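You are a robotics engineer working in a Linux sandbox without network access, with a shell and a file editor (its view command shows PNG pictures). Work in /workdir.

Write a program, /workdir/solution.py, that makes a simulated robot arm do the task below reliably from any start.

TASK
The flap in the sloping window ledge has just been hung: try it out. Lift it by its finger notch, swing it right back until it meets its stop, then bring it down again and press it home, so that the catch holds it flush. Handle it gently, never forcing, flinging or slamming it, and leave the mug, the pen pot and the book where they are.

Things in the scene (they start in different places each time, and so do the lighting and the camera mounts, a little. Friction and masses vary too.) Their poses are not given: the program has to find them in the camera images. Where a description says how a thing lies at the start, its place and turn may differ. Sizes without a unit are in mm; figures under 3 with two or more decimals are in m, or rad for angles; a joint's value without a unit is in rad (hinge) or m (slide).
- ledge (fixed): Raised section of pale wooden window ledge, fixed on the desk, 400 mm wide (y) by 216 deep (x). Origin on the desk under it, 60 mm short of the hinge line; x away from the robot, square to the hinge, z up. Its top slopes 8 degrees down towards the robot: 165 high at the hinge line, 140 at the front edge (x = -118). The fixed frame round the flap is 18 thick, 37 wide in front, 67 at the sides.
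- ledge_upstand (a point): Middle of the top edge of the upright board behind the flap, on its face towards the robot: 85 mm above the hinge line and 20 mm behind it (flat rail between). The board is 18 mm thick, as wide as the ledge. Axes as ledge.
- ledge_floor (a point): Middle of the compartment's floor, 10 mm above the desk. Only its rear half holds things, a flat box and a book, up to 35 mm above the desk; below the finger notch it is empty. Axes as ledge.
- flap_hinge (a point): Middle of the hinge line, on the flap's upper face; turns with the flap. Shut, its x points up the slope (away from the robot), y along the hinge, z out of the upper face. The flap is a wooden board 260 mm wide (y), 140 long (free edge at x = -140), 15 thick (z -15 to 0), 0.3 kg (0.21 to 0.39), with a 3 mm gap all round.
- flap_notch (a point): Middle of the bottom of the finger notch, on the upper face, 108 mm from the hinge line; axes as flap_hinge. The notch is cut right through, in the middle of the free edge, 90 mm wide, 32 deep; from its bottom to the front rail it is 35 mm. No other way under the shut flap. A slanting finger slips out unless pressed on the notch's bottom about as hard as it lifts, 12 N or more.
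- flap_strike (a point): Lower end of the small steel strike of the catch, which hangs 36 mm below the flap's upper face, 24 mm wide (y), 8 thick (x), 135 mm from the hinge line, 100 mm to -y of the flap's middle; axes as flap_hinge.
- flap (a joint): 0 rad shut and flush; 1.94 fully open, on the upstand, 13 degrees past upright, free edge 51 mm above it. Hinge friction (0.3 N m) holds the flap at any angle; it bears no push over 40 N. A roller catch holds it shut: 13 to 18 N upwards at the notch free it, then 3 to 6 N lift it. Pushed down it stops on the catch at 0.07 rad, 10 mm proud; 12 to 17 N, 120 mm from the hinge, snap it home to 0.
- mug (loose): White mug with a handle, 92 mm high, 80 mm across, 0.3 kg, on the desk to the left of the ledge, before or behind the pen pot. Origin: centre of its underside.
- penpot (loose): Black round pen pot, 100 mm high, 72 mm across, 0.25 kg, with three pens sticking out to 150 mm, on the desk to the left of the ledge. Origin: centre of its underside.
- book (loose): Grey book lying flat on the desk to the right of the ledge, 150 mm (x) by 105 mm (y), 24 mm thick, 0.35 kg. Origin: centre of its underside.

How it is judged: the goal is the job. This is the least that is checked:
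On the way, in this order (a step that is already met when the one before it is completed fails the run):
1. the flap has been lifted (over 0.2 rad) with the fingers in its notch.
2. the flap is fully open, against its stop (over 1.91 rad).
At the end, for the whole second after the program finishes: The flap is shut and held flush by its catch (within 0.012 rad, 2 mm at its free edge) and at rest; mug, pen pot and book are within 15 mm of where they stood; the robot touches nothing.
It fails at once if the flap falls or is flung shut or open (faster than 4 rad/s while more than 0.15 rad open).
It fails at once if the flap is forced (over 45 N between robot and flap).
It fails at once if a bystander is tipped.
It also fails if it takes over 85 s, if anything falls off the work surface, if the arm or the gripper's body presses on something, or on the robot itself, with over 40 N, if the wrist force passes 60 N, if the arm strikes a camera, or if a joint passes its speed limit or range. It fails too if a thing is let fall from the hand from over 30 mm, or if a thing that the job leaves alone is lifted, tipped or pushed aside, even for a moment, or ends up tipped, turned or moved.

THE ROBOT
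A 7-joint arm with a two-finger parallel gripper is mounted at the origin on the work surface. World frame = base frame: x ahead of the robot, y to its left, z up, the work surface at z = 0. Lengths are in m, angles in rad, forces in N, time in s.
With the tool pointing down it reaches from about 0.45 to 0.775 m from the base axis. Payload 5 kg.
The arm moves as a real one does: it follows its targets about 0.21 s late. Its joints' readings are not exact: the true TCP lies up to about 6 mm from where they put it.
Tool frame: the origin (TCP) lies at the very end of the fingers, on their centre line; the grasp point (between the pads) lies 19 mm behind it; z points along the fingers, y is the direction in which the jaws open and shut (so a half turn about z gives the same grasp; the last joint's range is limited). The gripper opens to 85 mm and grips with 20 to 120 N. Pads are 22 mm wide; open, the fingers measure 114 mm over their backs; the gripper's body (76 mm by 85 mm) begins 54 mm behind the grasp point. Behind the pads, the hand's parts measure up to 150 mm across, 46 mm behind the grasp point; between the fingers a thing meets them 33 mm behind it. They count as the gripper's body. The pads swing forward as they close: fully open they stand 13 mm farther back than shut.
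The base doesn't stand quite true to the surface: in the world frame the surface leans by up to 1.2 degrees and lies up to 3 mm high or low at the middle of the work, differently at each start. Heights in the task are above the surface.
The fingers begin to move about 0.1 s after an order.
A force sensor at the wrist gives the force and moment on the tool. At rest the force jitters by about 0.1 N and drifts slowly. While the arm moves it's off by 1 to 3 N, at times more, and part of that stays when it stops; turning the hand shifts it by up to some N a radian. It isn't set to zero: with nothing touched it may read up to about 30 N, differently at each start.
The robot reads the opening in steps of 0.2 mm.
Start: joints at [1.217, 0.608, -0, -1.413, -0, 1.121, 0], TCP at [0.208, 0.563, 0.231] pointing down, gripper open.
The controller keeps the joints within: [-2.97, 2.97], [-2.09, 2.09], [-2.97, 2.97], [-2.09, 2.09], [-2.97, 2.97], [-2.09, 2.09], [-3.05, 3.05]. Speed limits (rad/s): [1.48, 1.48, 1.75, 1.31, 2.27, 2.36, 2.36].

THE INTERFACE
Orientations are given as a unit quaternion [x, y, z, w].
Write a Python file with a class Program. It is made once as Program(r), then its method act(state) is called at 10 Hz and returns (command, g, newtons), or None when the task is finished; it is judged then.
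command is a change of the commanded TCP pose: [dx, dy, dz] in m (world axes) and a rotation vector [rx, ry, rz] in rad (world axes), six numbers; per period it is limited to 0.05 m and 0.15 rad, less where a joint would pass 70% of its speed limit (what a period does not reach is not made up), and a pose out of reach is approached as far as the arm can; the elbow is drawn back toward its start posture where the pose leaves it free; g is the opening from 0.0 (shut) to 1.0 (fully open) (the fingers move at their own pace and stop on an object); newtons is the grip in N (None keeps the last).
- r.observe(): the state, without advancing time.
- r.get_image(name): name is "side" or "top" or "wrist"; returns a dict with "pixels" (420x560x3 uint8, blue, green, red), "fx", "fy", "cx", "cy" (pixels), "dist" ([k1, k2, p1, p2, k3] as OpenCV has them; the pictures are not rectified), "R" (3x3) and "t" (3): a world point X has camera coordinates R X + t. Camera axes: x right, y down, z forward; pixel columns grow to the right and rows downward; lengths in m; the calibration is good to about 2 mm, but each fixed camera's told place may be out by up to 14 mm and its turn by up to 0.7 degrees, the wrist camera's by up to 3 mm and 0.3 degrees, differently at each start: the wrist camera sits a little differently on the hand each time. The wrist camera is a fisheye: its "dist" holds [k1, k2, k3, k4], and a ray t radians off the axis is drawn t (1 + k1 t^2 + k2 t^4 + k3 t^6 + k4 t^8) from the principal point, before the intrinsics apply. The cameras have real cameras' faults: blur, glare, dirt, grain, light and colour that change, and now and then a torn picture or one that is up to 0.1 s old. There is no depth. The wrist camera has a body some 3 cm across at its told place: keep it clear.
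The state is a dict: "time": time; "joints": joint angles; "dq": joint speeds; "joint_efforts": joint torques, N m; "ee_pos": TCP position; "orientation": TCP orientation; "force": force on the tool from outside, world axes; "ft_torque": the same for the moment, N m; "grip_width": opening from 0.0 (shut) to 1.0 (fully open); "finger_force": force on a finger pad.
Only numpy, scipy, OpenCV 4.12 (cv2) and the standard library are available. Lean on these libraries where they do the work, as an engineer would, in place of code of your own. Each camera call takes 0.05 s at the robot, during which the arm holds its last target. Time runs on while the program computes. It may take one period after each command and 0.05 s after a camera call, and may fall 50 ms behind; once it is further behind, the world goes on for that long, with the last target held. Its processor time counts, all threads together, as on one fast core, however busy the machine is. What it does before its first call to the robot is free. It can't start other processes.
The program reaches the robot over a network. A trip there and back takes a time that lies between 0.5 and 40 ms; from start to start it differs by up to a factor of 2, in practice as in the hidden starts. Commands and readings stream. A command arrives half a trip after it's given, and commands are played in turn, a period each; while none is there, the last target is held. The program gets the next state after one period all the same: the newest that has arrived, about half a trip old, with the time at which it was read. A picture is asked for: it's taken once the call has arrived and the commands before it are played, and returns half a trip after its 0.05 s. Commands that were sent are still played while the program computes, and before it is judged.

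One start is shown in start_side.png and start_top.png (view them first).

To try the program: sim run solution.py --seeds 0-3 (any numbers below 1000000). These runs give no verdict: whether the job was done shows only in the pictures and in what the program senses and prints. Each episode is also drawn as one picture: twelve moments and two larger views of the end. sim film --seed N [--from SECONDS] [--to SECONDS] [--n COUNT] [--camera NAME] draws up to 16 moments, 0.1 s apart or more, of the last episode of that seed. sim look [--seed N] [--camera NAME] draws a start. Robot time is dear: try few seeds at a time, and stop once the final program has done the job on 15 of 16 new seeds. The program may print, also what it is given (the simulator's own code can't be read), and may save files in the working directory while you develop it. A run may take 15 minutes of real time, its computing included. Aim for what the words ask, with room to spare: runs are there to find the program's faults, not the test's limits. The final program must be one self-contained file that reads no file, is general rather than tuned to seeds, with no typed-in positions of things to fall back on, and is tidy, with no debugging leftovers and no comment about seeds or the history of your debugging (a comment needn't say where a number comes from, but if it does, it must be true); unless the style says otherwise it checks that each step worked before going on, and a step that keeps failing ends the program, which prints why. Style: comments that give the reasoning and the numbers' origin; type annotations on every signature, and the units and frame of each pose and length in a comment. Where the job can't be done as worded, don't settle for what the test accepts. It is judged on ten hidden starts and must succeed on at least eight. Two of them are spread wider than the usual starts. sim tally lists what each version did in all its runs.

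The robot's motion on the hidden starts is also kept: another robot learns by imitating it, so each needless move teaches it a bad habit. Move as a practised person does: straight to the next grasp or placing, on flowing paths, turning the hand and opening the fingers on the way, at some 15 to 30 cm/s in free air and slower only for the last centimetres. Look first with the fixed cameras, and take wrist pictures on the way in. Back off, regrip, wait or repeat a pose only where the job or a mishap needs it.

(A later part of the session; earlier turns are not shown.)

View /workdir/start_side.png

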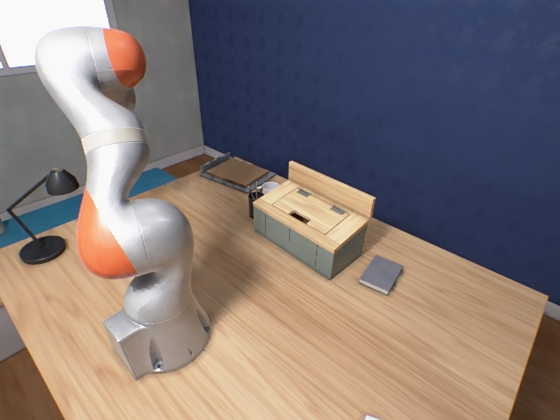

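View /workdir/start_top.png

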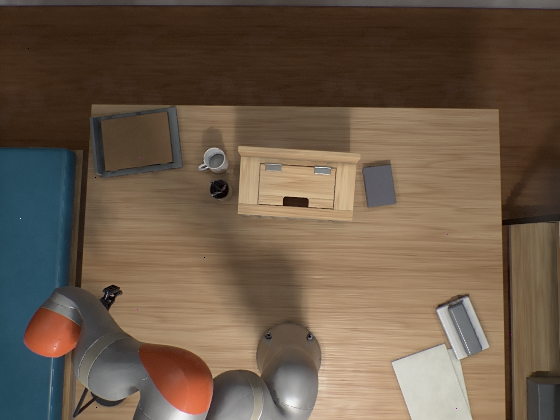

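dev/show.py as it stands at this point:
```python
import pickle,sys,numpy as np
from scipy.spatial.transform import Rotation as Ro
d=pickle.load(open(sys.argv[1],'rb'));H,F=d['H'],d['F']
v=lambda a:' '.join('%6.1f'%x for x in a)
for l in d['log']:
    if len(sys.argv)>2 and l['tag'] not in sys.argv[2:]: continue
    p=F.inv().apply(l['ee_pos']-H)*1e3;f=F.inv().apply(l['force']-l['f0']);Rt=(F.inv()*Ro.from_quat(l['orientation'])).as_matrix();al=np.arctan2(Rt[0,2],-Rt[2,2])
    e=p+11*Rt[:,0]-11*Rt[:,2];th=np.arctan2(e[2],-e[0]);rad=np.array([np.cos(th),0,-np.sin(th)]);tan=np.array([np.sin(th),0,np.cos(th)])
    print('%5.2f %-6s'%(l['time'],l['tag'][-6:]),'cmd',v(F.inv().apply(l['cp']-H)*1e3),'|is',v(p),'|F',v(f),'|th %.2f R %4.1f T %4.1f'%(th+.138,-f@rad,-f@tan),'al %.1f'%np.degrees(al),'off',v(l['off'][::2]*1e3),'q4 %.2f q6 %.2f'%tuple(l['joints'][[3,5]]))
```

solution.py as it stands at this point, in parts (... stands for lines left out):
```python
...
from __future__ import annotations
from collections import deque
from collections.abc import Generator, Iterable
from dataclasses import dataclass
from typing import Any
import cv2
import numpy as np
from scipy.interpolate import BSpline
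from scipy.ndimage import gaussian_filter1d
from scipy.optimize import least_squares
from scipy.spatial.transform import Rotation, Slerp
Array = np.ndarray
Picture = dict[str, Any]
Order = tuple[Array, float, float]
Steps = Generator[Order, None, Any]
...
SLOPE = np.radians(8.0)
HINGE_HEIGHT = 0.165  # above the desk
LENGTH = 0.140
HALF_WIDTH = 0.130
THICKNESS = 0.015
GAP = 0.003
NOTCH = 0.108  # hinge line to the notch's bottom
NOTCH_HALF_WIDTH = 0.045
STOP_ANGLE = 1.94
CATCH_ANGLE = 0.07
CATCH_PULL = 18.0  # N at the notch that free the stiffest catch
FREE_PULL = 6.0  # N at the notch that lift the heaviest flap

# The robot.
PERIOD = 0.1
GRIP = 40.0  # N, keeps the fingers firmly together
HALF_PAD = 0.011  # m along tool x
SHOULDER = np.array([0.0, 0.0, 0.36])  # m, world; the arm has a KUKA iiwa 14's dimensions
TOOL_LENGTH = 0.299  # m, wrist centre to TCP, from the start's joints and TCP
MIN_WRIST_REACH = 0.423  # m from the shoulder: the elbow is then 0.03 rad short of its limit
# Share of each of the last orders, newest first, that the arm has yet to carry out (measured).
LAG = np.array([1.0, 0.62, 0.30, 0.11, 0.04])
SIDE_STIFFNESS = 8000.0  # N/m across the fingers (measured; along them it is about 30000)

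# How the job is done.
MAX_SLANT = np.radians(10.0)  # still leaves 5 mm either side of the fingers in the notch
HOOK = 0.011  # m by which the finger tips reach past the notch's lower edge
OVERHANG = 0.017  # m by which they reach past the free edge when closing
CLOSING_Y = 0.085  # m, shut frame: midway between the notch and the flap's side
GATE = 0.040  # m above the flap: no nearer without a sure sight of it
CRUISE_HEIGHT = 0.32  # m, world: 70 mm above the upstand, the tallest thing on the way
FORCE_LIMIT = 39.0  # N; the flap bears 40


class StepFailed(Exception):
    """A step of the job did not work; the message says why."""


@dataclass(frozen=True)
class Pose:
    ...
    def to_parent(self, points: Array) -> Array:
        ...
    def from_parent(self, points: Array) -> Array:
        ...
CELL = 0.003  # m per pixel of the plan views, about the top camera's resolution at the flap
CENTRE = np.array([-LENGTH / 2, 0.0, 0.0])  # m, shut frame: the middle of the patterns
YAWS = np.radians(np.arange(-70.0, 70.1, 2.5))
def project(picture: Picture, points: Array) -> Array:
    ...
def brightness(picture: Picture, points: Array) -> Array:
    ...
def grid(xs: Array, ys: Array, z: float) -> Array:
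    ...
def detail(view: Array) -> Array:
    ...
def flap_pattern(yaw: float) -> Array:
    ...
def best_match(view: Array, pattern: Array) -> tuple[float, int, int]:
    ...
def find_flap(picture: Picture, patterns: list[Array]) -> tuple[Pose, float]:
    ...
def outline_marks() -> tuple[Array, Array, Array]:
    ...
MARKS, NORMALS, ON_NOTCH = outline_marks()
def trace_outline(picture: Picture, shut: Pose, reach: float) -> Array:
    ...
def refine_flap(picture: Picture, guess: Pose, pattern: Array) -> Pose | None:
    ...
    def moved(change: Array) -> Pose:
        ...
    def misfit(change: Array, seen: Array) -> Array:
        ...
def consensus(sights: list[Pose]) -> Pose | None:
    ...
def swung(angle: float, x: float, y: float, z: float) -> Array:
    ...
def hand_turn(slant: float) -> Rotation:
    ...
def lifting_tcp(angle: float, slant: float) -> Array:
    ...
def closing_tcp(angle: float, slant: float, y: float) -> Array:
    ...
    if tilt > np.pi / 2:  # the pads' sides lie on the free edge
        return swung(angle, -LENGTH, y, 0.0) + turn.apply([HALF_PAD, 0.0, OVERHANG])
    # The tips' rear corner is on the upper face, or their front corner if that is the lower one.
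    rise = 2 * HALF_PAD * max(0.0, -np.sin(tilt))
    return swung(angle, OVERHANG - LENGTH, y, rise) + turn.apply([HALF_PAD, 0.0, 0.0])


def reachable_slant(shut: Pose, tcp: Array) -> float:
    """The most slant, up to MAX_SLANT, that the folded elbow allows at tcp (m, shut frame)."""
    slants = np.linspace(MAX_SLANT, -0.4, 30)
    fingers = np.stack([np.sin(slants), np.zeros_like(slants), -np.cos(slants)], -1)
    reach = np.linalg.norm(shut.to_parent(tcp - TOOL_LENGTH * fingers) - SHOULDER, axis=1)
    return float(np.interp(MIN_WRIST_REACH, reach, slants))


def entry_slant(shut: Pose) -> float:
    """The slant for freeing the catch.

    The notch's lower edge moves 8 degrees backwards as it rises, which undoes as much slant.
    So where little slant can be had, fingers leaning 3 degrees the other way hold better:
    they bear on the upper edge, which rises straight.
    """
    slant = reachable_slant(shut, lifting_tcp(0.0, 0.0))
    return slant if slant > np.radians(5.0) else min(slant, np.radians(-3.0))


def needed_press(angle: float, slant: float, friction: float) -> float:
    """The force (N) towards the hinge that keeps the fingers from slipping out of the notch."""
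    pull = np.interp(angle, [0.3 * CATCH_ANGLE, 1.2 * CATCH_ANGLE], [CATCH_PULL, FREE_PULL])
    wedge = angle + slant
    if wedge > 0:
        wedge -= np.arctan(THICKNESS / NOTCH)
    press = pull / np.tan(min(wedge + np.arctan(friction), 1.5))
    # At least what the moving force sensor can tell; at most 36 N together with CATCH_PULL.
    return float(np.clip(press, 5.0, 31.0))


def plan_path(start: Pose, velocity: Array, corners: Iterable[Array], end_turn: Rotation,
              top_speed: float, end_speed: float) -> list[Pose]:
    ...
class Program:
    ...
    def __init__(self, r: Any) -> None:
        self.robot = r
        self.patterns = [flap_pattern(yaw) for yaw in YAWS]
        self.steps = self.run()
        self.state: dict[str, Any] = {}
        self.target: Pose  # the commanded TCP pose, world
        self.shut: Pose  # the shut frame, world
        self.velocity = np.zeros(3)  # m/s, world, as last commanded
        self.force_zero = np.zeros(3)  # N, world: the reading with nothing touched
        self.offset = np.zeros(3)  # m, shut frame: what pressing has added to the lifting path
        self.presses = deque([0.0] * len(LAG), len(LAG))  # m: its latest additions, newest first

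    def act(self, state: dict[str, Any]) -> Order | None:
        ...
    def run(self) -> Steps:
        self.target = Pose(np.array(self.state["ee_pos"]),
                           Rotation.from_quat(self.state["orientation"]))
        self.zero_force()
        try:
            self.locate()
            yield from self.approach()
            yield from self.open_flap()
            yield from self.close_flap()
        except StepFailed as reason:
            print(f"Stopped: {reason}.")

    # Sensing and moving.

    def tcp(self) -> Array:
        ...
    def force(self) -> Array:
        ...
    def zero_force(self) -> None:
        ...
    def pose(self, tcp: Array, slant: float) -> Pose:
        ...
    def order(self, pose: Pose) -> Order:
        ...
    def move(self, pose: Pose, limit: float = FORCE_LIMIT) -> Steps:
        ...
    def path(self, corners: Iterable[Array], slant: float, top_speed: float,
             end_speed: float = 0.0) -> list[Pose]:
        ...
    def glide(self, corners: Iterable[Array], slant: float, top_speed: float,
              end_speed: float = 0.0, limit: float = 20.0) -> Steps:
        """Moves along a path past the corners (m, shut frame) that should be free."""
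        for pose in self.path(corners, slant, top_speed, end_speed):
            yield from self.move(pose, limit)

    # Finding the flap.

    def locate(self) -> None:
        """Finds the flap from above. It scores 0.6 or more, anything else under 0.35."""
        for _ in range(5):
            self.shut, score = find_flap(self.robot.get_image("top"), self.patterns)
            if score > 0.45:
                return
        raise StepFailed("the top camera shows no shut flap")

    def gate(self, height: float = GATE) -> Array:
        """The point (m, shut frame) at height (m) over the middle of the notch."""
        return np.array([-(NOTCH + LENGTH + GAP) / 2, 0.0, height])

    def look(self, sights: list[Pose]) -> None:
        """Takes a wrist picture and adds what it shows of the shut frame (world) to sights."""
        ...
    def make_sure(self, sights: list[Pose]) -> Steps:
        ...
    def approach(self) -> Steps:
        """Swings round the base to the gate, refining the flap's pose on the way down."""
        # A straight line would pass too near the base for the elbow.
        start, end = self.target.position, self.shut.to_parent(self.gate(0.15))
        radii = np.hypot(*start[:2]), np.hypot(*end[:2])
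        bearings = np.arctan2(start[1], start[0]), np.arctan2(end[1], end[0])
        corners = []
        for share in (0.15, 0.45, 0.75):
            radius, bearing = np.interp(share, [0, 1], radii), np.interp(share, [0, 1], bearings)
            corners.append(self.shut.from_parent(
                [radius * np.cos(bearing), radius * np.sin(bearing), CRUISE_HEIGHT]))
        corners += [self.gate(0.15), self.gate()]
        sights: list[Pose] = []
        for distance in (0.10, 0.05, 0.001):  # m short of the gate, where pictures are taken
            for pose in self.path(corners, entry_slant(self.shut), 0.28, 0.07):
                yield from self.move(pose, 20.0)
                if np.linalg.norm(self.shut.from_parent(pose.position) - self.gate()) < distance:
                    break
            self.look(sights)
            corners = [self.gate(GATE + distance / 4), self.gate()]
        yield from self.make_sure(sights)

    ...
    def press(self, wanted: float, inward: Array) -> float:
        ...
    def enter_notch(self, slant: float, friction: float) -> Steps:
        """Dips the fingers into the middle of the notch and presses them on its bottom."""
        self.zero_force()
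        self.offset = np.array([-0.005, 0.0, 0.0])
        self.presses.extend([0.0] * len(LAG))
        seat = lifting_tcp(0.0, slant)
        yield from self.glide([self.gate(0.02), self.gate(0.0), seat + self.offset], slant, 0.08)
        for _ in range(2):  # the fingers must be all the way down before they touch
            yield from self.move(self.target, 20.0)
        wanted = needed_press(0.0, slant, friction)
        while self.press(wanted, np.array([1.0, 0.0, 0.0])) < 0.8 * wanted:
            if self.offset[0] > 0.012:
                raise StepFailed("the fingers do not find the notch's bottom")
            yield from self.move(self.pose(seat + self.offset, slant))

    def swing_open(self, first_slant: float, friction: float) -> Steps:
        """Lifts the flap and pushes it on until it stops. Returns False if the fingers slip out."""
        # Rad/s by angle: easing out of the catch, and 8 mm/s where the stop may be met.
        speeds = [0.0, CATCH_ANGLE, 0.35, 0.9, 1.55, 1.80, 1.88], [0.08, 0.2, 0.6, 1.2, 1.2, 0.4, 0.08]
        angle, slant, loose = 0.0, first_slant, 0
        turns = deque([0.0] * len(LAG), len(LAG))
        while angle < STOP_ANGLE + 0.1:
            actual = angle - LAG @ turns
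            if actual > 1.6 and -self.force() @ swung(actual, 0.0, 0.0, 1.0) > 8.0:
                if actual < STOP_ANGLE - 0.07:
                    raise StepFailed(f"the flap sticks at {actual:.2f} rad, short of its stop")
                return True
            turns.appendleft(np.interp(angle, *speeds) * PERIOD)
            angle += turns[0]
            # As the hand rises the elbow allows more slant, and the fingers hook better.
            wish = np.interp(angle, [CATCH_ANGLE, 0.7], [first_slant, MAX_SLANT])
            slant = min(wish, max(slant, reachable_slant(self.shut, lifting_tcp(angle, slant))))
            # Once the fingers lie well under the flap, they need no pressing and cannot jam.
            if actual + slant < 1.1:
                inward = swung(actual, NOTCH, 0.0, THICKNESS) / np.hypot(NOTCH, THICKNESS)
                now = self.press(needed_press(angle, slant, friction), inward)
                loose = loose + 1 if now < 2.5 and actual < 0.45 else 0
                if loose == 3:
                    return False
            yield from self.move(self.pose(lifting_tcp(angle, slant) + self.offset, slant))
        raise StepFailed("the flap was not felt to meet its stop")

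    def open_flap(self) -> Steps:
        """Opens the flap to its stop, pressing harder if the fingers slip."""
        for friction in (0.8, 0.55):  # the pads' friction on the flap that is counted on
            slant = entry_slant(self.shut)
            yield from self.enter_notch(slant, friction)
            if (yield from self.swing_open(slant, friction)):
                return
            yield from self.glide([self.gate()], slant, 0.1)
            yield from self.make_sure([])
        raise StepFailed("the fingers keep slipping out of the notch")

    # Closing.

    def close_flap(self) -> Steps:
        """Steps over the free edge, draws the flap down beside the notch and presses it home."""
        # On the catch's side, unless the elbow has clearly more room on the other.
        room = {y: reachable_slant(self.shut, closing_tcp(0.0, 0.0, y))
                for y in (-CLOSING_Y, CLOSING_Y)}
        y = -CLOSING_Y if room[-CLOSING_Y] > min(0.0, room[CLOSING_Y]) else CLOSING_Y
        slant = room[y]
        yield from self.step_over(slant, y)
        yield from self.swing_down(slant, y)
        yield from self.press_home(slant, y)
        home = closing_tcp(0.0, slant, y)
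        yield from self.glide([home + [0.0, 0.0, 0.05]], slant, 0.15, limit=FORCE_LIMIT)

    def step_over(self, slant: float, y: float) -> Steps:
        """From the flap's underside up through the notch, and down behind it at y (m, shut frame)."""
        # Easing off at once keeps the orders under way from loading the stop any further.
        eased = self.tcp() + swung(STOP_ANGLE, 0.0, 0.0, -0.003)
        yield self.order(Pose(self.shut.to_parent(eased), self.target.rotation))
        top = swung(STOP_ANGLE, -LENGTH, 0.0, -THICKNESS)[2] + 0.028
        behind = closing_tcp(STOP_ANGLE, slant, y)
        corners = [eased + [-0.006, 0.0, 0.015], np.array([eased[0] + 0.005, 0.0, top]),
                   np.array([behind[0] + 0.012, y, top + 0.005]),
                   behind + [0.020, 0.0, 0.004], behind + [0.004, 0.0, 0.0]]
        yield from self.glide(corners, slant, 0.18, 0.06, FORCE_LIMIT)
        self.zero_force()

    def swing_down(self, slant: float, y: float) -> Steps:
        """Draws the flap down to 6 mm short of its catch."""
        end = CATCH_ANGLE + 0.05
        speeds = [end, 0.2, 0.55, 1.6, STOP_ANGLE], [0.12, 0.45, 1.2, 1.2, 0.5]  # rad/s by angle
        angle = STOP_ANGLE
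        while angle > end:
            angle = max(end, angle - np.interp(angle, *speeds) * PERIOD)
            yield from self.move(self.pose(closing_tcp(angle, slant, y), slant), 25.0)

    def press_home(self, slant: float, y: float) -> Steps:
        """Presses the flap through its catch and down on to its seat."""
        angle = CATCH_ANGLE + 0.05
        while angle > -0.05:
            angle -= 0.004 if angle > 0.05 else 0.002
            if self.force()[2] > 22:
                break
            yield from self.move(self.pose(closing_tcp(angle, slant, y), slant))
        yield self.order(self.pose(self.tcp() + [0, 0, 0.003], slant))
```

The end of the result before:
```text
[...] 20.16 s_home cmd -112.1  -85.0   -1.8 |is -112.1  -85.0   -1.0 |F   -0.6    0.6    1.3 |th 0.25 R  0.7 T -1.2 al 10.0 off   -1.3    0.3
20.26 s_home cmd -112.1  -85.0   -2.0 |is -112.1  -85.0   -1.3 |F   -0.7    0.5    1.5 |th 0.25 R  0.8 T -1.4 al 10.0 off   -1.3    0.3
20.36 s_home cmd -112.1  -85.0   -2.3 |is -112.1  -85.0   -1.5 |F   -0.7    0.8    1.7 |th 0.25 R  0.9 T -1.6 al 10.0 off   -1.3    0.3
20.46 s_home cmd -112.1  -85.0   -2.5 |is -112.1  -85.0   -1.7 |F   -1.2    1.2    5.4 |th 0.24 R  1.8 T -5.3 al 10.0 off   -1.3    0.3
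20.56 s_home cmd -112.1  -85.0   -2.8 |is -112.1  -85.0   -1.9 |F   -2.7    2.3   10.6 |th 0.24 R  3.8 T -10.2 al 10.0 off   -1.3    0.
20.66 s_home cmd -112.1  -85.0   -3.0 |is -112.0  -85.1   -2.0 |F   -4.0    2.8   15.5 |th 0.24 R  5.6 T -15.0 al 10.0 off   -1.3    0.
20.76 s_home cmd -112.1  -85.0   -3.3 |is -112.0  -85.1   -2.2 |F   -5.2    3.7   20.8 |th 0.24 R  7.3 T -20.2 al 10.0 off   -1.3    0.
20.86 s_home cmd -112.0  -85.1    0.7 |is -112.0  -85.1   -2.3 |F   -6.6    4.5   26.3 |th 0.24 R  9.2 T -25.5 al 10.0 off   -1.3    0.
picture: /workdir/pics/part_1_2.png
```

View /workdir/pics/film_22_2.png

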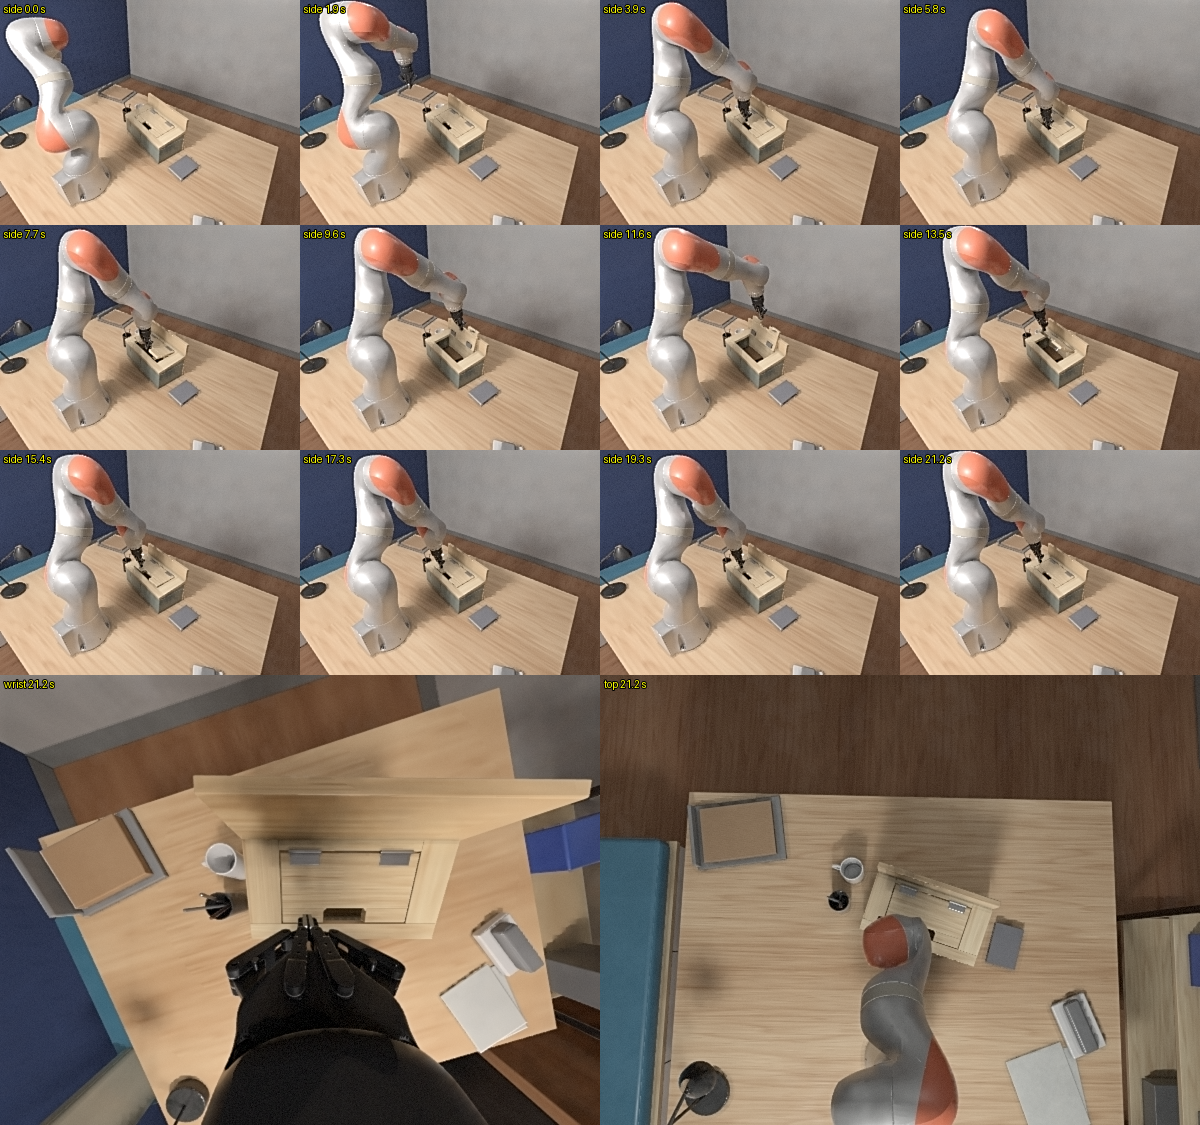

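```bash
cd /workdir; cat > dev/edit1.py <<'E'
s=open('solution.py').read()
def rep(a,b):
    global s
    assert s.count(a)==1,a
    s=s.replace(a,b)
def between(a,b,new):
    global s
    i=s.index(a);j=s.index(b,i) if b else len(s)
    s=s[:i]+new+s[j:]
rep('''MIN_WRIST_REACH = 0.423  # m from the shoulder: the elbow is then 0.03 rad short of its limit
''','''MIN_WRIST_REACH = 0.423  # m from the shoulder: the elbow is then 0.03 rad short of its limit
MAX_WRIST_REACH = 0.78  # m from the shoulder; the stretched arm has 0.82
''')
rep('''SIDE_STIFFNESS =''','''ARC_CUT = 0.006  # s^2, half the lag's variance: an arc shrinks by this times the turn rate squared
SIDE_STIFFNESS =''')
rep('''FORCE_LIMIT = 39.0  # N; the flap bears 40
''','''SIGHT_ERROR = 0.004  # m: the wrist camera's 3 mm and 0.3 degrees, at the flap's distance
FORCE_LIMIT = 39.0  # N; the flap bears 40
BUMP_LIMIT = 20.0  # N, where the hand should feel little or nothing
''')
between('def reachable_slant','def entry_slant','''def wrist_reach(shut: Pose, tcp: Array, slants: Array) -> Array:
    """Distances (m) from shoulder to wrist with the TCP at tcp (m, shut frame), by slant."""
    fingers = np.stack([np.sin(slants), np.zeros_like(slants), -np.cos(slants)], -1)
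    return np.linalg.norm(shut.to_parent(tcp - TOOL_LENGTH * fingers) - SHOULDER, axis=-1)


def reachable_slant(shut: Pose, tcp: Array) -> float:
    """The most slant, up to MAX_SLANT, that the folded elbow allows at tcp (m, shut frame)."""
    slants = np.linspace(MAX_SLANT, -0.4, 30)
    return float(np.interp(MIN_WRIST_REACH, wrist_reach(shut, tcp, slants), slants))


def closing_side(shut: Pose) -> float:
    """The y (m, shut frame) at which to close the flap: by the catch, if the arm has room there."""

    def shortfall(y: float) -> float:
        """How far (m) the wrist would leave its range, at the start or the end of the swing."""
        far = wrist_reach(shut, closing_tcp(STOP_ANGLE + 0.1, MAX_SLANT, y), np.array(MAX_SLANT))
        near = wrist_reach(shut, closing_tcp(0.0, 0.0, y), np.array(0.0))
        return max(0.0, far - MAX_WRIST_REACH, MIN_WRIST_REACH - near)

    return min((-CLOSING_Y, CLOSING_Y), key=shortfall)


''')
rep('''    # At least what the moving force sensor can tell; at most 36 N together with CATCH_PULL.
    return float(np.clip(press, 5.0, 31.0))''','''    # 2 N more for the moving sensor's error; at most 36 N together with CATCH_PULL.
    return float(np.clip(press + 2.0, 5.0, 31.0))''')
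rep('''            print(f"Stopped: {reason}.")
''','''            print(f"Stopped: {reason}.")
            force = self.force()
            if np.linalg.norm(force) > 5.0:
                yield self.ease_off(force / np.linalg.norm(force))
''')
rep('''        self.shut: Pose  # the shut frame, world
''','''        self.shut = Pose(np.zeros(3), Rotation.identity())  # the shut frame in the world, once seen
''')
between('    def move(','    def path(','''    def ease_off(self, away: Array) -> Order:
        """The order that cancels those under way and leaves a contact by 3 mm along away.

        Merely stopping would let the lagging arm press on. Away is a unit vector, shut frame.
        """
        return self.order(Pose(self.shut.to_parent(self.tcp() + 0.003 * away),
                               self.target.rotation))

    def move(self, pose: Pose, limit: float = FORCE_LIMIT) -> Steps:
        """One period towards pose (world); fails on a force over limit (N)."""
        force = np.linalg.norm(self.force())
        if force > limit:
            raise StepFailed(f"the hand met {force:.0f} N, more than that step should take")
        yield self.order(pose)

''')
rep('limit: float = 20.0','limit: float = BUMP_LIMIT')
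rep('''yield from self.move(pose, 20.0)''','''yield from self.move(pose, BUMP_LIMIT)''')
between('    def locate(','    def gate(','''    def locate(self) -> None:
        """Finds the flap with a fixed camera; the top one places it better."""
        for camera in ("top", "top", "side", "top", "side"):
            self.shut, score = find_flap(self.robot.get_image(camera), self.patterns)
            if score > 0.42:  # from above the flap scores about 0.65, other things about 0.3
                return
        raise StepFailed("the fixed cameras show no shut flap")

''')
rep('''        for _ in range(2):  # the fingers must be all the way down before they touch
            yield from self.move(self.target, 20.0)
''','')
rep('''        while self.press(wanted, np.array([1.0, 0.0, 0.0])) < 0.8 * wanted:''','''        # The rest of the press is under way by then, and arrives before the lift does.
        while self.press(wanted, np.array([1.0, 0.0, 0.0])) < 0.6 * wanted:''')
between('    def swing_open(','    def open_flap(','''    def swing_open(self, first_slant: float, friction: float) -> Steps:
        """Lifts the flap and pushes it on to its stop. Returns False if the fingers slip out."""
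        # Eases out of the catch, and creeps at 7 mm/s where the stop may be met.
        by_angle = [0.0, CATCH_ANGLE, 0.35, 0.9, 1.55, 1.80, 1.89]
        rates = [0.08, 0.25, 0.7, 1.2, 1.2, 0.45, 0.07]  # rad/s
        angle, slant, loose = 0.0, first_slant, 0
        turns = deque([0.0] * len(LAG), len(LAG))
        pushes: list[float] = []  # N along the arc, over its last stretch
        while angle < STOP_ANGLE + 0.1:
            actual = angle - LAG @ turns
            if actual > 1.6:
                # The stop shows as a rise over the hinge's friction and the sensor's drift.
                push = -self.force() @ swung(actual, 0.0, 0.0, 1.0)
                pushes.append(push)
                if actual > STOP_ANGLE - 0.06 and push > np.median(pushes) + 4.5:
                    yield self.ease_off(swung(actual, 0.0, 0.0, -1.0))
                    return True
                if push > BUMP_LIMIT:
                    raise StepFailed(f"the flap sticks at {actual:.2f} rad, short of its stop")
            rate = np.interp(angle, by_angle, rates)
            turns.appendleft(rate * PERIOD)
            angle += turns[0]
            # As the hand rises the elbow allows more slant, and the fingers hook better.
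            wish = np.interp(angle, [CATCH_ANGLE, 0.7], [first_slant, MAX_SLANT])
            slant = min(wish, max(slant, reachable_slant(self.shut, lifting_tcp(angle, slant))))
            # Once the fingers lie well under the flap, they need no pressing and cannot jam.
            if actual + slant < 1.2:
                inward = swung(actual, NOTCH, 0.0, THICKNESS) / np.hypot(NOTCH, THICKNESS)
                now = self.press(needed_press(angle, slant, friction), inward)
                loose = loose + 1 if now < 2.5 and actual < 0.45 else 0
                if loose == 3:
                    return False
            tcp = lifting_tcp(angle, slant) * (1 + ARC_CUT * rate**2) + self.offset
            yield from self.move(self.pose(tcp, slant))
        raise StepFailed("the flap was not felt to meet its stop")

''')
between('    def close_flap(',None,'''    def close_flap(self) -> Steps:
        """Steps over the free edge, draws the flap down beside the notch and presses it home."""
        y = closing_side(self.shut)
        slant = reachable_slant(self.shut, closing_tcp(0.0, 0.0, y))
        start = STOP_ANGLE + SIGHT_ERROR / LENGTH
        yield from self.step_over(closing_tcp(start, slant, y), slant)
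        yield from self.swing_down(start, slant, y)
        yield from self.press_home(slant, y)
        clear = closing_tcp(0.0, slant, y) + [0.0, 0.0, 0.05]
        yield from self.glide([clear], slant, 0.15, limit=FORCE_LIMIT)

    def step_over(self, behind: Array, slant: float) -> Steps:
        """From the open flap's underside, over its free edge, to behind (m, shut frame)."""
        here = self.shut.from_parent(self.target.position)
        # With the corners cut, the tips clear the edge by about 20 mm and the strike by more.
        top = swung(STOP_ANGLE, -LENGTH, 0.0, -THICKNESS)[2] + 0.028
        corners = [here + [-0.006, 0.0, 0.015], np.array([here[0] + 0.005, 0.0, top]),
                   np.array([behind[0] + 0.008, behind[1], top + 0.005]),
                   behind + [0.016, 0.0, 0.002], behind]
        yield from self.glide(corners, slant, 0.18, 0.06, FORCE_LIMIT)

    def swing_down(self, angle: float, slant: float, y: float) -> Steps:
        """Draws the flap down from angle until just above its catch, at y (m, shut frame)."""
        end = CATCH_ANGLE + SIGHT_ERROR / (LENGTH - OVERHANG)
        by_angle = [end, 0.2, 0.55, 1.6, STOP_ANGLE]
        rates = [0.1, 0.45, 1.2, 1.2, 0.45]  # rad/s; slowing early keeps the flap from running on
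        while angle > end:
            angle -= np.interp(angle, by_angle, rates) * PERIOD
            yield from self.move(self.pose(closing_tcp(angle, slant, y), slant), BUMP_LIMIT)

    def press_home(self, slant: float, y: float) -> Steps:
        """Presses the flap through its catch, at y (m, shut frame), until it is felt to seat.

        The catch gives way, so it can be met at 7 mm/s. The seat does not and is met at 2 mm/s;
        but it lies a known way below the catch, which keeps that creep short.
        """
        self.zero_force()
        home = closing_tcp(0.0, slant, y)
        # Heights of the finger tips (m) over the upper face of the shut flap, as it was seen.
        ordered = self.shut.from_parent(self.target.position)[2] - home[2]
        previous, seat, caught = self.tcp()[2] - home[2], SIGHT_ERROR, False
        while ordered > -2 * SIGHT_ERROR:
            height, push = self.tcp()[2] - home[2], self.force()[2]
            if not caught and push > 5.0 and height > SIGHT_ERROR:
                caught, seat = True, previous - CATCH_ANGLE * (LENGTH - OVERHANG)
            # The catch's resistance has faded by the seat. If it was not felt in its place,
            # only a force above its 17 N proves that the flap is home.
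            if height < seat + 0.001 and push > (7.0 if caught else 20.0):
                yield self.ease_off(np.array([0.0, 0.0, 1.0]))
                return
            previous = height
            ordered -= np.clip(0.5 * (ordered - seat), 0.0002, 0.0012 if caught else 0.0007)
            yield from self.move(self.pose(home + [0.0, 0.0, ordered], slant), 30.0)
        raise StepFailed("the flap was not felt to seat")
''')
open('solution.py','w').write(s)
E
python3 dev/edit1.py
sed 's/for friction in (0.8, 0.55)/for friction in (2.2, 0.8)/' solution.py | cat - dev/wrap.py > dev/slip.py; sim run dev/slip.py --seeds 4-7
python3 dev/show.py data/r_eb3b8d.pkl enter_notch swing_open open_flap make_sure | awk 'NR>12' | head -100 | cut -c1-135
```

```text
seed 4: ran (22.02 s, 0.11 s of it while the program computed)
  peaks (forces smoothed over 0.04 s; joint_speed as a share of its limit): {'wrist_N': 25.02, 'joint_speed': 0.45}
  printed:
    460520
seed 5: ran (21.02 s, 0.12 s of it while the program computed)
  peaks (forces smoothed over 0.04 s; joint_speed as a share of its limit): {'wrist_N': 28.99, 'joint_speed': 0.37}
  printed:
    eb3b8d
seed 6: ran (23.72 s, 0.12 s of it while the program computed)
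  peaks (forces smoothed over 0.04 s; joint_speed as a share of its limit): {'wrist_N': 24.06, 'joint_speed': 0.38}
  printed:
    c067bb
seed 7: ran (23.6 s, 0.12 s of it while the program computed)
  peaks (forces smoothed over 0.04 s; joint_speed as a share of its limit): {'wrist_N': 23.25, 'joint_speed': 0.33}
  printed:
    5cc850
seed 4 drawn, picture: /workdir/pics/film_26_4.png
seed 5 drawn, picture: /workdir/pics/film_26_5.png
seed 6 drawn, picture: /workdir/pics/film_26_6.png
seed 7 drawn, picture: /workdir/pics/film_26_7.png
4 run
 4.67 _notch cmd -123.4    0.7  -25.8 |is -124.8    0.7  -24.6 |F    1.4   -0.0    0.3 |th 0.01 R -1.4 T -0.1 al -3.2 off   -3.3    0.0
 4.78 _notch cmd -123.0    0.7  -25.8 |is -124.3    0.7  -25.3 |F    0.9   -0.0    0.6 |th 0.01 R -1.0 T -0.5 al -3.2 off   -2.9    0.0
 4.88 _notch cmd -122.6    0.7  -25.8 |is -123.9    0.7  -25.6 |F    0.9   -0.2    0.4 |th 0.00 R -0.9 T -0.3 al -3.2 off   -2.5    0.0
 4.97 _notch cmd -122.2    0.7  -25.8 |is -123.5    0.7  -25.7 |F    0.8    0.1    0.3 |th 0.00 R -0.8 T -0.2 al -3.2 off   -2.1    0.0
 5.08 _notch cmd -121.8    0.7  -25.8 |is -123.1    0.7  -25.7 |F    1.1    0.4    0.4 |th 0.00 R -1.1 T -0.3 al -3.2 off   -1.7    0.0
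 5.17 _notch cmd -121.6    0.7  -25.8 |is -122.8    0.7  -25.8 |F   -1.3    0.2    1.7 |th 0.00 R  1.1 T -1.9 al -3.2 off   -1.4    0.0
 5.28 _notch cmd -121.5    0.7  -25.8 |is -122.7    0.7  -25.8 |F   -5.2   -0.1    4.5 |th -0.00 R  4.5 T -5.1 al -3.2 off   -1.4    0.
 5.38 g_open cmd -121.3    0.7  -24.9 |is -122.7    0.8  -25.8 |F   -8.2    0.1    6.6 |th -0.00 R  7.2 T -7.7 al -3.3 off   -1.2    0.
 5.47 g_open cmd -121.3    0.7  -23.8 |is -122.6    0.8  -25.8 |F   -9.7    0.0    7.0 |th -0.00 R  8.6 T -8.3 al -3.3 off   -1.2    0.
 5.58 g_open cmd -121.3    0.7  -22.5 |is -122.6    0.8  -25.6 |F   -9.2   -0.3   -1.7 |th 0.00 R  9.3 T  0.4 al -3.3 off   -1.2    0.0
 5.67 g_open cmd -121.3    0.8  -20.8 |is -122.6    0.7  -25.1 |F   -8.4   -1.0   -8.7 |th 0.01 R  9.5 T  7.6 al -3.3 off   -1.3    0.0
 5.78 g_open cmd -121.4    0.8  -18.8 |is -122.6    0.8  -24.1 |F   -7.8    0.2   -8.2 |th 0.01 R  8.7 T  7.1 al -3.3 off   -1.3    0.0
 5.88 g_open cmd -121.7    0.8  -16.3 |is -122.5    0.8  -22.8 |F   -7.6   -0.3   -7.4 |th 0.03 R  8.4 T  6.5 al -3.3 off   -1.5   -0.0
 5.97 g_open cmd -121.7    0.8  -13.4 |is -122.4    0.9  -21.2 |F   -6.2    0.1   -6.8 |th 0.04 R  6.8 T  6.1 al -3.3 off   -1.5   -0.0
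 6.08 g_open cmd -121.4    0.9   -9.9 |is -122.2    0.8  -19.1 |F   -3.8   -0.2   -4.3 |th 0.06 R  4.1 T  3.9 al -3.1 off   -1.4    0.0
 6.17 g_open cmd -121.1    0.9   -6.0 |is -122.1    0.8  -16.5 |F   -2.5   -0.3   -3.0 |th 0.08 R  2.7 T  2.9 al -2.8 off   -1.2    0.0
 6.28 g_open cmd -120.5    0.9   -1.4 |is -121.9    0.8  -13.6 |F   -1.7    0.4   -2.1 |th 0.11 R  1.7 T  2.1 al -2.2 off   -1.1    0.0
 6.38 g_open cmd -119.5    1.0    3.9 |is -121.6    0.9  -10.2 |F   -1.2    0.3   -1.7 |th 0.14 R  1.2 T  1.7 al -1.6 off   -1.0    0.0
 6.47 n_flap cmd -119.7    1.1   13.6 |is -121.3    0.9   -6.3 |F   -2.6    0.0   -3.4 |th 0.18 R  2.5 T  3.5 al -0.8 off   -0.9    0.0
 6.58 n_flap cmd -121.3    1.1   23.3 |is -121.0    0.9   -1.8 |F   -3.2   -0.3   -3.4 |th 0.22 R  2.9 T  3.6 al -0.0 off   -0.9    0.0
 6.67 n_flap cmd -123.1    1.2   31.3 |is -120.1    1.0    4.9 |F    1.1   -0.2    0.6 |th 0.28 R -1.0 T -0.7 al 0.3 off   -0.9    0.0 
 6.78 n_flap cmd -124.3    1.2   36.4 |is -120.3    1.2   13.0 |F   -0.1   -0.2    0.3 |th 0.35 R  0.2 T -0.3 al -0.3 off   -0.9    0.0
 6.88 n_flap cmd -124.8    1.2   38.7 |is -121.4    1.3   21.4 |F    1.1    0.9    0.3 |th 0.42 R -1.0 T -0.6 al -1.1 off   -0.9    0.0
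 6.97 n_flap cmd -125.1    1.3   39.6 |is -122.6    1.3   28.7 |F    1.0    0.4    0.5 |th 0.48 R -0.8 T -0.8 al -1.9 off   -0.9    0.0
 7.08 e_sure cmd -125.1    1.3   39.6 |is -123.6    1.3   33.8 |F    0.5   -0.0    0.8 |th 0.51 R -0.2 T -1.0 al -2.5 off   -0.9    0.0
 7.17 e_sure cmd -125.3    0.6   39.8 |is -124.4    1.2   36.9 |F    0.6    0.1    1.0 |th 0.54 R -0.2 T -1.1 al -2.8 off   -0.9    0.0
 7.34 e_sure cmd -125.5    0.1   40.0 |is -124.9    1.2   39.0 |F    0.6    0.1    0.5 |th 0.55 R -0.4 T -0.7 al -3.1 off   -0.9    0.0
 7.44 _notch cmd -125.5    0.0   33.4 |is -125.1    1.0   39.5 |F    0.0    0.0    0.0 |th 0.55 R  0.0 T  0.0 al -3.1 off   -5.0    0.0
 7.61 _notch cmd -125.5    0.0   25.5 |is -125.3    0.4   39.7 |F    0.1   -0.1    0.5 |th 0.55 R  0.1 T -0.5 al -3.0 off   -5.0    0.0
 7.71 _notch cmd -125.5    0.0   17.5 |is -125.4    0.2   37.6 |F    0.0   -0.3    0.5 |th 0.54 R  0.2 T -0.5 al -3.0 off   -5.0    0.0
 7.81 _notch cmd -125.5    0.0    9.5 |is -125.4    0.1   32.5 |F    0.1    0.3    0.4 |th 0.50 R  0.1 T -0.4 al -3.0 off   -5.0    0.0
 7.91 _notch cmd -125.5    0.0    1.6 |is -125.4    0.1   25.8 |F    0.8   -0.3    0.2 |th 0.45 R -0.7 T -0.4 al -3.0 off   -5.0    0.0
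 8.01 _notch cmd -125.4    0.0   -6.4 |is -125.4    0.1   18.4 |F    0.7    0.6    0.0 |th 0.39 R -0.7 T -0.2 al -3.0 off   -5.0    0.0
 8.11 _notch cmd -125.4    0.0  -14.4 |is -125.3    0.0   10.6 |F    0.7    0.1   -0.1 |th 0.32 R -0.7 T  0.0 al -3.0 off   -5.0    0.0
 8.21 _notch cmd -125.4    0.0  -20.9 |is -125.4   -0.0    2.7 |F    0.1    0.1    0.1 |th 0.25 R -0.1 T -0.1 al -3.0 off   -5.0    0.0
 8.31 _notch cmd -125.4    0.0  -24.4 |is -125.3    0.0   -5.2 |F    0.4    0.4   -0.1 |th 0.18 R -0.4 T  0.1 al -3.0 off   -5.0    0.0
 8.41 _notch cmd -125.3   -0.0  -25.4 |is -125.3    0.0  -12.6 |F    0.5    0.5   -1.2 |th 0.12 R -0.5 T  1.2 al -3.0 off   -5.0    0.0
 8.51 _notch cmd -123.8    0.0  -25.4 |is -125.3   -0.0  -18.4 |F    0.1    0.3   -0.6 |th 0.07 R -0.1 T  0.6 al -3.0 off   -3.5    0.0
 8.61 _notch cmd -122.7   -0.0  -25.4 |is -125.4   -0.0  -22.2 |F    0.4    0.5   -0.2 |th 0.03 R -0.4 T  0.2 al -3.0 off   -2.3    0.0
 8.71 _notch cmd -121.9   -0.0  -25.4 |is -124.8    0.0  -24.1 |F    0.7   -0.0   -0.1 |th 0.02 R -0.6 T  0.2 al -3.0 off   -1.5    0.0
 8.81 _notch cmd -121.0   -0.0  -25.4 |is -123.9    0.0  -24.9 |F    0.3    0.4    0.1 |th 0.01 R -0.3 T -0.1 al -3.0 off   -0.7    0.0
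 8.91 _notch cmd -120.1   -0.0  -25.4 |is -122.9   -0.0  -25.2 |F    0.0   -0.0    0.0 |th 0.01 R -0.0 T -0.0 al -3.0 off    0.2    0.0
 9.01 _notch cmd -119.9   -0.0  -25.4 |is -122.6    0.0  -25.3 |F   -9.3   -0.3    8.1 |th 0.00 R  8.1 T -9.3 al -3.1 off    0.5    0.0
 9.11 g_open cmd -119.3   -0.0  -24.4 |is -122.4    0.0  -25.4 |F  -17.0   -0.1   14.9 |th 0.00 R 14.9 T -17.1 al -3.2 off    1.0    0.
 9.21 g_open cmd -119.2   -0.0  -23.4 |is -122.3    0.1  -25.5 |F  -22.3   -0.5   18.9 |th 0.00 R 19.6 T -21.8 al -3.3 off    1.1    0.
 9.31 g_open cmd -119.5   -0.0  -22.1 |is -122.1    0.1  -25.2 |F  -24.9   -0.7   10.4 |th 0.00 R 23.3 T -13.7 al -3.3 off    0.8    0.
 9.41 g_open cmd -119.8    0.0  -20.5 |is -122.2    0.1  -24.8 |F  -23.3   -0.9   -8.9 |th 0.01 R 24.3 T  5.8 al -3.4 off    0.5   -0.0
 9.51 g_open cmd -120.0   -0.0  -18.4 |is -122.2    0.1  -24.1 |F  -22.3   -1.0  -12.8 |th 0.01 R 23.7 T  9.9 al -3.4 off    0.3   -0.0
 9.61 g_open cmd -120.7   -0.0  -16.0 |is -122.2    0.1  -22.8 |F  -21.6   -0.6   -9.3 |th 0.03 R 22.5 T  6.8 al -3.4 off   -0.3   -0.1
 9.71 g_open cmd -121.0   -0.0  -13.1 |is -122.3    0.1  -21.1 |F  -20.2   -0.1   -6.2 |th 0.04 R 20.7 T  4.2 al -3.3 off   -0.6   -0.1
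 9.81 g_open cmd -121.1    0.0   -9.7 |is -122.3    0.1  -19.0 |F  -17.4    0.3   -2.2 |th 0.06 R 17.5 T  0.9 al -3.2 off   -0.7   -0.1
 9.91 g_open cmd -120.9    0.0   -5.7 |is -122.4    0.1  -16.5 |F  -14.4    0.7   -5.2 |th 0.08 R 14.6 T  4.4 al -2.8 off   -0.8   -0.1
10.01 g_open cmd -120.5   -0.0   -1.1 |is -122.4    0.1  -13.6 |F  -12.0    0.4   -4.8 |th 0.11 R 12.1 T  4.5 al -2.2 off   -0.9   -0.1
10.11 g_open cmd -119.8   -0.0    4.2 |is -122.2    0.1  -10.2 |F   -9.9    0.6   -4.7 |th 0.14 R  9.9 T  4.7 al -1.6 off   -0.9   -0.1
10.21 g_open cmd -118.6   -0.0   10.3 |is -121.9    0.1   -6.2 |F   -9.2    0.3   -4.3 |th 0.18 R  9.0 T  4.7 al -0.8 off   -1.0   -0.1
10.31 g_open cmd -116.7   -0.0   17.3 |is -121.4    0.1   -1.7 |F   -8.5    0.5   -4.0 |th 0.22 R  8.1 T  4.7 al 0.1 off   -1.1   -0.1 
10.41 g_open cmd -114.1   -0.0   25.0 |is -120.5    0.1    3.6 |F   -7.9    0.6   -3.7 |th 0.27 R  7.4 T  4.7 al 1.2 off   -1.2   -0.1 
10.51 g_open cmd -110.6   -0.0   33.2 |is -119.2    0.0    9.7 |F   -7.5    0.6   -3.5 |th 0.33 R  6.7 T  4.9 al 2.4 off   -1.2   -0.1 
10.61 g_open cmd -106.0   -0.0   41.8 |is -117.3    0.0   16.5 |F   -6.7    0.7   -3.7 |th 0.40 R  5.6 T  5.3 al 3.6 off   -1.2   -0.1 
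10.71 g_open cmd -100.0   -0.0   50.6 |is -114.6    0.0   24.0 |F   -6.2    0.9   -2.9 |th 0.47 R  5.0 T  4.8 al 4.7 off   -1.2   -0.1 
10.81 g_open cmd  -92.4   -0.0   59.6 |is -111.0    0.1   32.0 |F   -5.3    1.5   -3.5 |th 0.55 R  3.5 T  5.3 al 5.8 off   -1.1   -0.2 
10.91 g_open cmd  -83.6   -0.0   68.8 |is -106.4    0.1   40.4 |F   -7.2    1.4   -2.0 |th 0.64 R  5.3 T  5.2 al 6.9 off   -1.1   -0.1 
11.01 g_open cmd  -73.4    0.0   77.0 |is -100.5    0.1   49.0 |F   -7.7    2.0   -1.2 |th 0.73 R  5.7 T  5.3 al 8.2 off   -1.2   -0.1 
11.11 g_open cmd  -62.2    0.0   84.0 |is  -93.3    0.2   57.9 |F   -8.4    3.4    0.2 |th 0.83 R  6.6 T  5.3 al 9.1 off   -1.2   -0.0 
11.21 g_open cmd  -50.4   -0.0   89.7 |is  -84.6    0.3   66.6 |F   -9.7    3.8    2.4 |th 0.95 R  8.4 T  5.3 al 9.6 off   -1.3    0.1 
11.31 g_open cmd  -38.5   -0.0   93.6 |is  -74.7    0.3   74.7 |F   -9.4    6.1    3.6 |th 1.06 R  8.5 T  5.4 al 9.8 off   -1.3    0.1 
11.41 g_open cmd  -26.9   -0.0   96.1 |is  -63.7    0.4   81.8 |F   -7.2    5.6    2.8 |th 1.18 R  6.0 T  4.8 al 9.9 off   -1.3    0.1 
11.51 g_open cmd  -15.8   -0.0   97.0 |is  -52.1    0.3   87.5 |F   -5.0    4.5   -1.3 |th 1.30 R  0.8 T  5.1 al 9.9 off   -1.3    0.1 
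11.61 g_open cmd   -8.0   -0.0   96.6 |is  -40.5    0.3   91.6 |F   -3.7    3.7   -2.2 |th 1.41 R -1.0 T  4.2 al 9.9 off   -1.3    0.1 
11.71 g_open cmd   -2.6    0.0   96.0 |is  -29.2    0.2   94.4 |F   -4.4    2.5   -1.5 |th 1.52 R -0.7 T  4.6 al 9.9 off   -1.3    0.1 
11.81 g_open cmd    0.9   -0.0   95.5 |is  -19.1    0.2   95.6 |F   -4.8    2.4   -1.7 |th 1.62 R -1.2 T  5.0 al 9.9 off   -1.3    0.1 
11.91 g_open cmd    2.9   -0.0   95.2 |is  -11.1    0.2   95.9 |F   -3.9    2.1   -1.4 |th 1.69 R -1.4 T  3.9 al 9.9 off   -1.3    0.1 
12.01 g_open cmd    4.0   -0.0   95.0 |is   -5.3    0.2   95.7 |F   -3.7    3.2   -0.7 |th 1.74 R -0.8 T  3.7 al 9.9 off   -1.3    0.1 
12.11 g_open cmd    4.7   -0.0   94.9 |is   -1.2    0.2   95.4 |F   -3.2    2.8   -0.6 |th 1.78 R -0.8 T  3.2 al 9.9 off   -1.3    0.1 
12.21 g_open cmd    5.4    0.0   94.7 |is    1.3    0.2   95.1 |F   -3.6    2.5   -0.4 |th 1.80 R -0.7 T  3.5 al 9.9 off   -1.3    0.1 
12.31 g_open cmd    6.1    0.0   94.6 |is    3.0    0.2   94.9 |F   -4.0    2.6   -0.6 |th 1.82 R -1.0 T  3.9 al 9.9 off   -1.3    0.1 
12.41 g_open cmd    6.7    0.0   94.5 |is    4.0    0.2   94.7 |F   -4.0    2.3   -0.4 |th 1.83 R -0.8 T  4.0 al 9.9 off   -1.3    0.1 
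12.51 g_open cmd    7.4    0.0   94.4 |is    4.9    0.2   94.6 |F   -4.3    2.4   -0.5 |th 1.84 R -1.0 T  4.2 al 9.9 off   -1.3    0.1 
12.61 g_open cmd    8.1   -0.0   94.2 |is    5.6    0.2   94.5 |F   -4.2    2.6   -0.5 |th 1.84 R -1.0 T  4.1 al 9.9 off   -1.3    0.1 
12.71 g_open cmd    8.8   -0.0   94.1 |is    6.3    0.2   94.3 |F   -4.5    2.3   -0.4 |th 1.85 R -1.0 T  4.4 al 9.9 off   -1.3    0.1 
12.81 g_open cmd    9.4   -0.0   93.9 |is    7.0    0.2   94.2 |F   -4.2    2.5    0.1 |th 1.86 R -0.5 T  4.2 al 9.9 off   -1.3    0.1 
12.91 g_open cmd   10.1   -0.0   93.8 |is    7.7    0.2   94.1 |F   -4.1    2.6   -0.5 |th 1.86 R -1.1 T  3.9 al 9.9 off   -1.3    0.1 
13.01 g_open cmd   10.8    0.0   93.6 |is    8.3    0.2   93.9 |F   -4.3    2.4   -0.1 |th 1.87 R -0.8 T  4.2 al 9.9 off   -1.3    0.1 
13.11 g_open cmd   11.4   -0.0   93.4 |is    9.0    0.2   93.8 |F   -4.3    2.5   -0.4 |th 1.88 R -1.1 T  4.2 al 10.0 off   -1.3    0.1
13.21 g_open cmd   12.1    0.0   93.3 |is    9.7    0.2   93.6 |F   -4.1    2.6   -0.5 |th 1.88 R -1.2 T  4.0 al 9.9 off   -1.3    0.1 
13.31 g_open cmd   12.8   -0.0   93.1 |is   10.4    0.2   93.5 |F   -4.0    2.4   -0.4 |th 1.89 R -1.1 T  3.8 al 10.0 off   -1.3    0.1
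13.41 g_open cmd   13.4   -0.0   92.9 |is   11.0    0.2   93.3 |F   -5.0    2.5    0.4 |th 1.89 R -0.5 T  5.0 al 9.9 off   -1.3    0.1 
13.51 g_open cmd    8.6    0.2   94.3 |is   11.4    0.2   93.1 |F  -13.0    2.7    7.7 |th 1.90 R  5.1 T 14.2 al 9.9 off   -1.3    0.1
```

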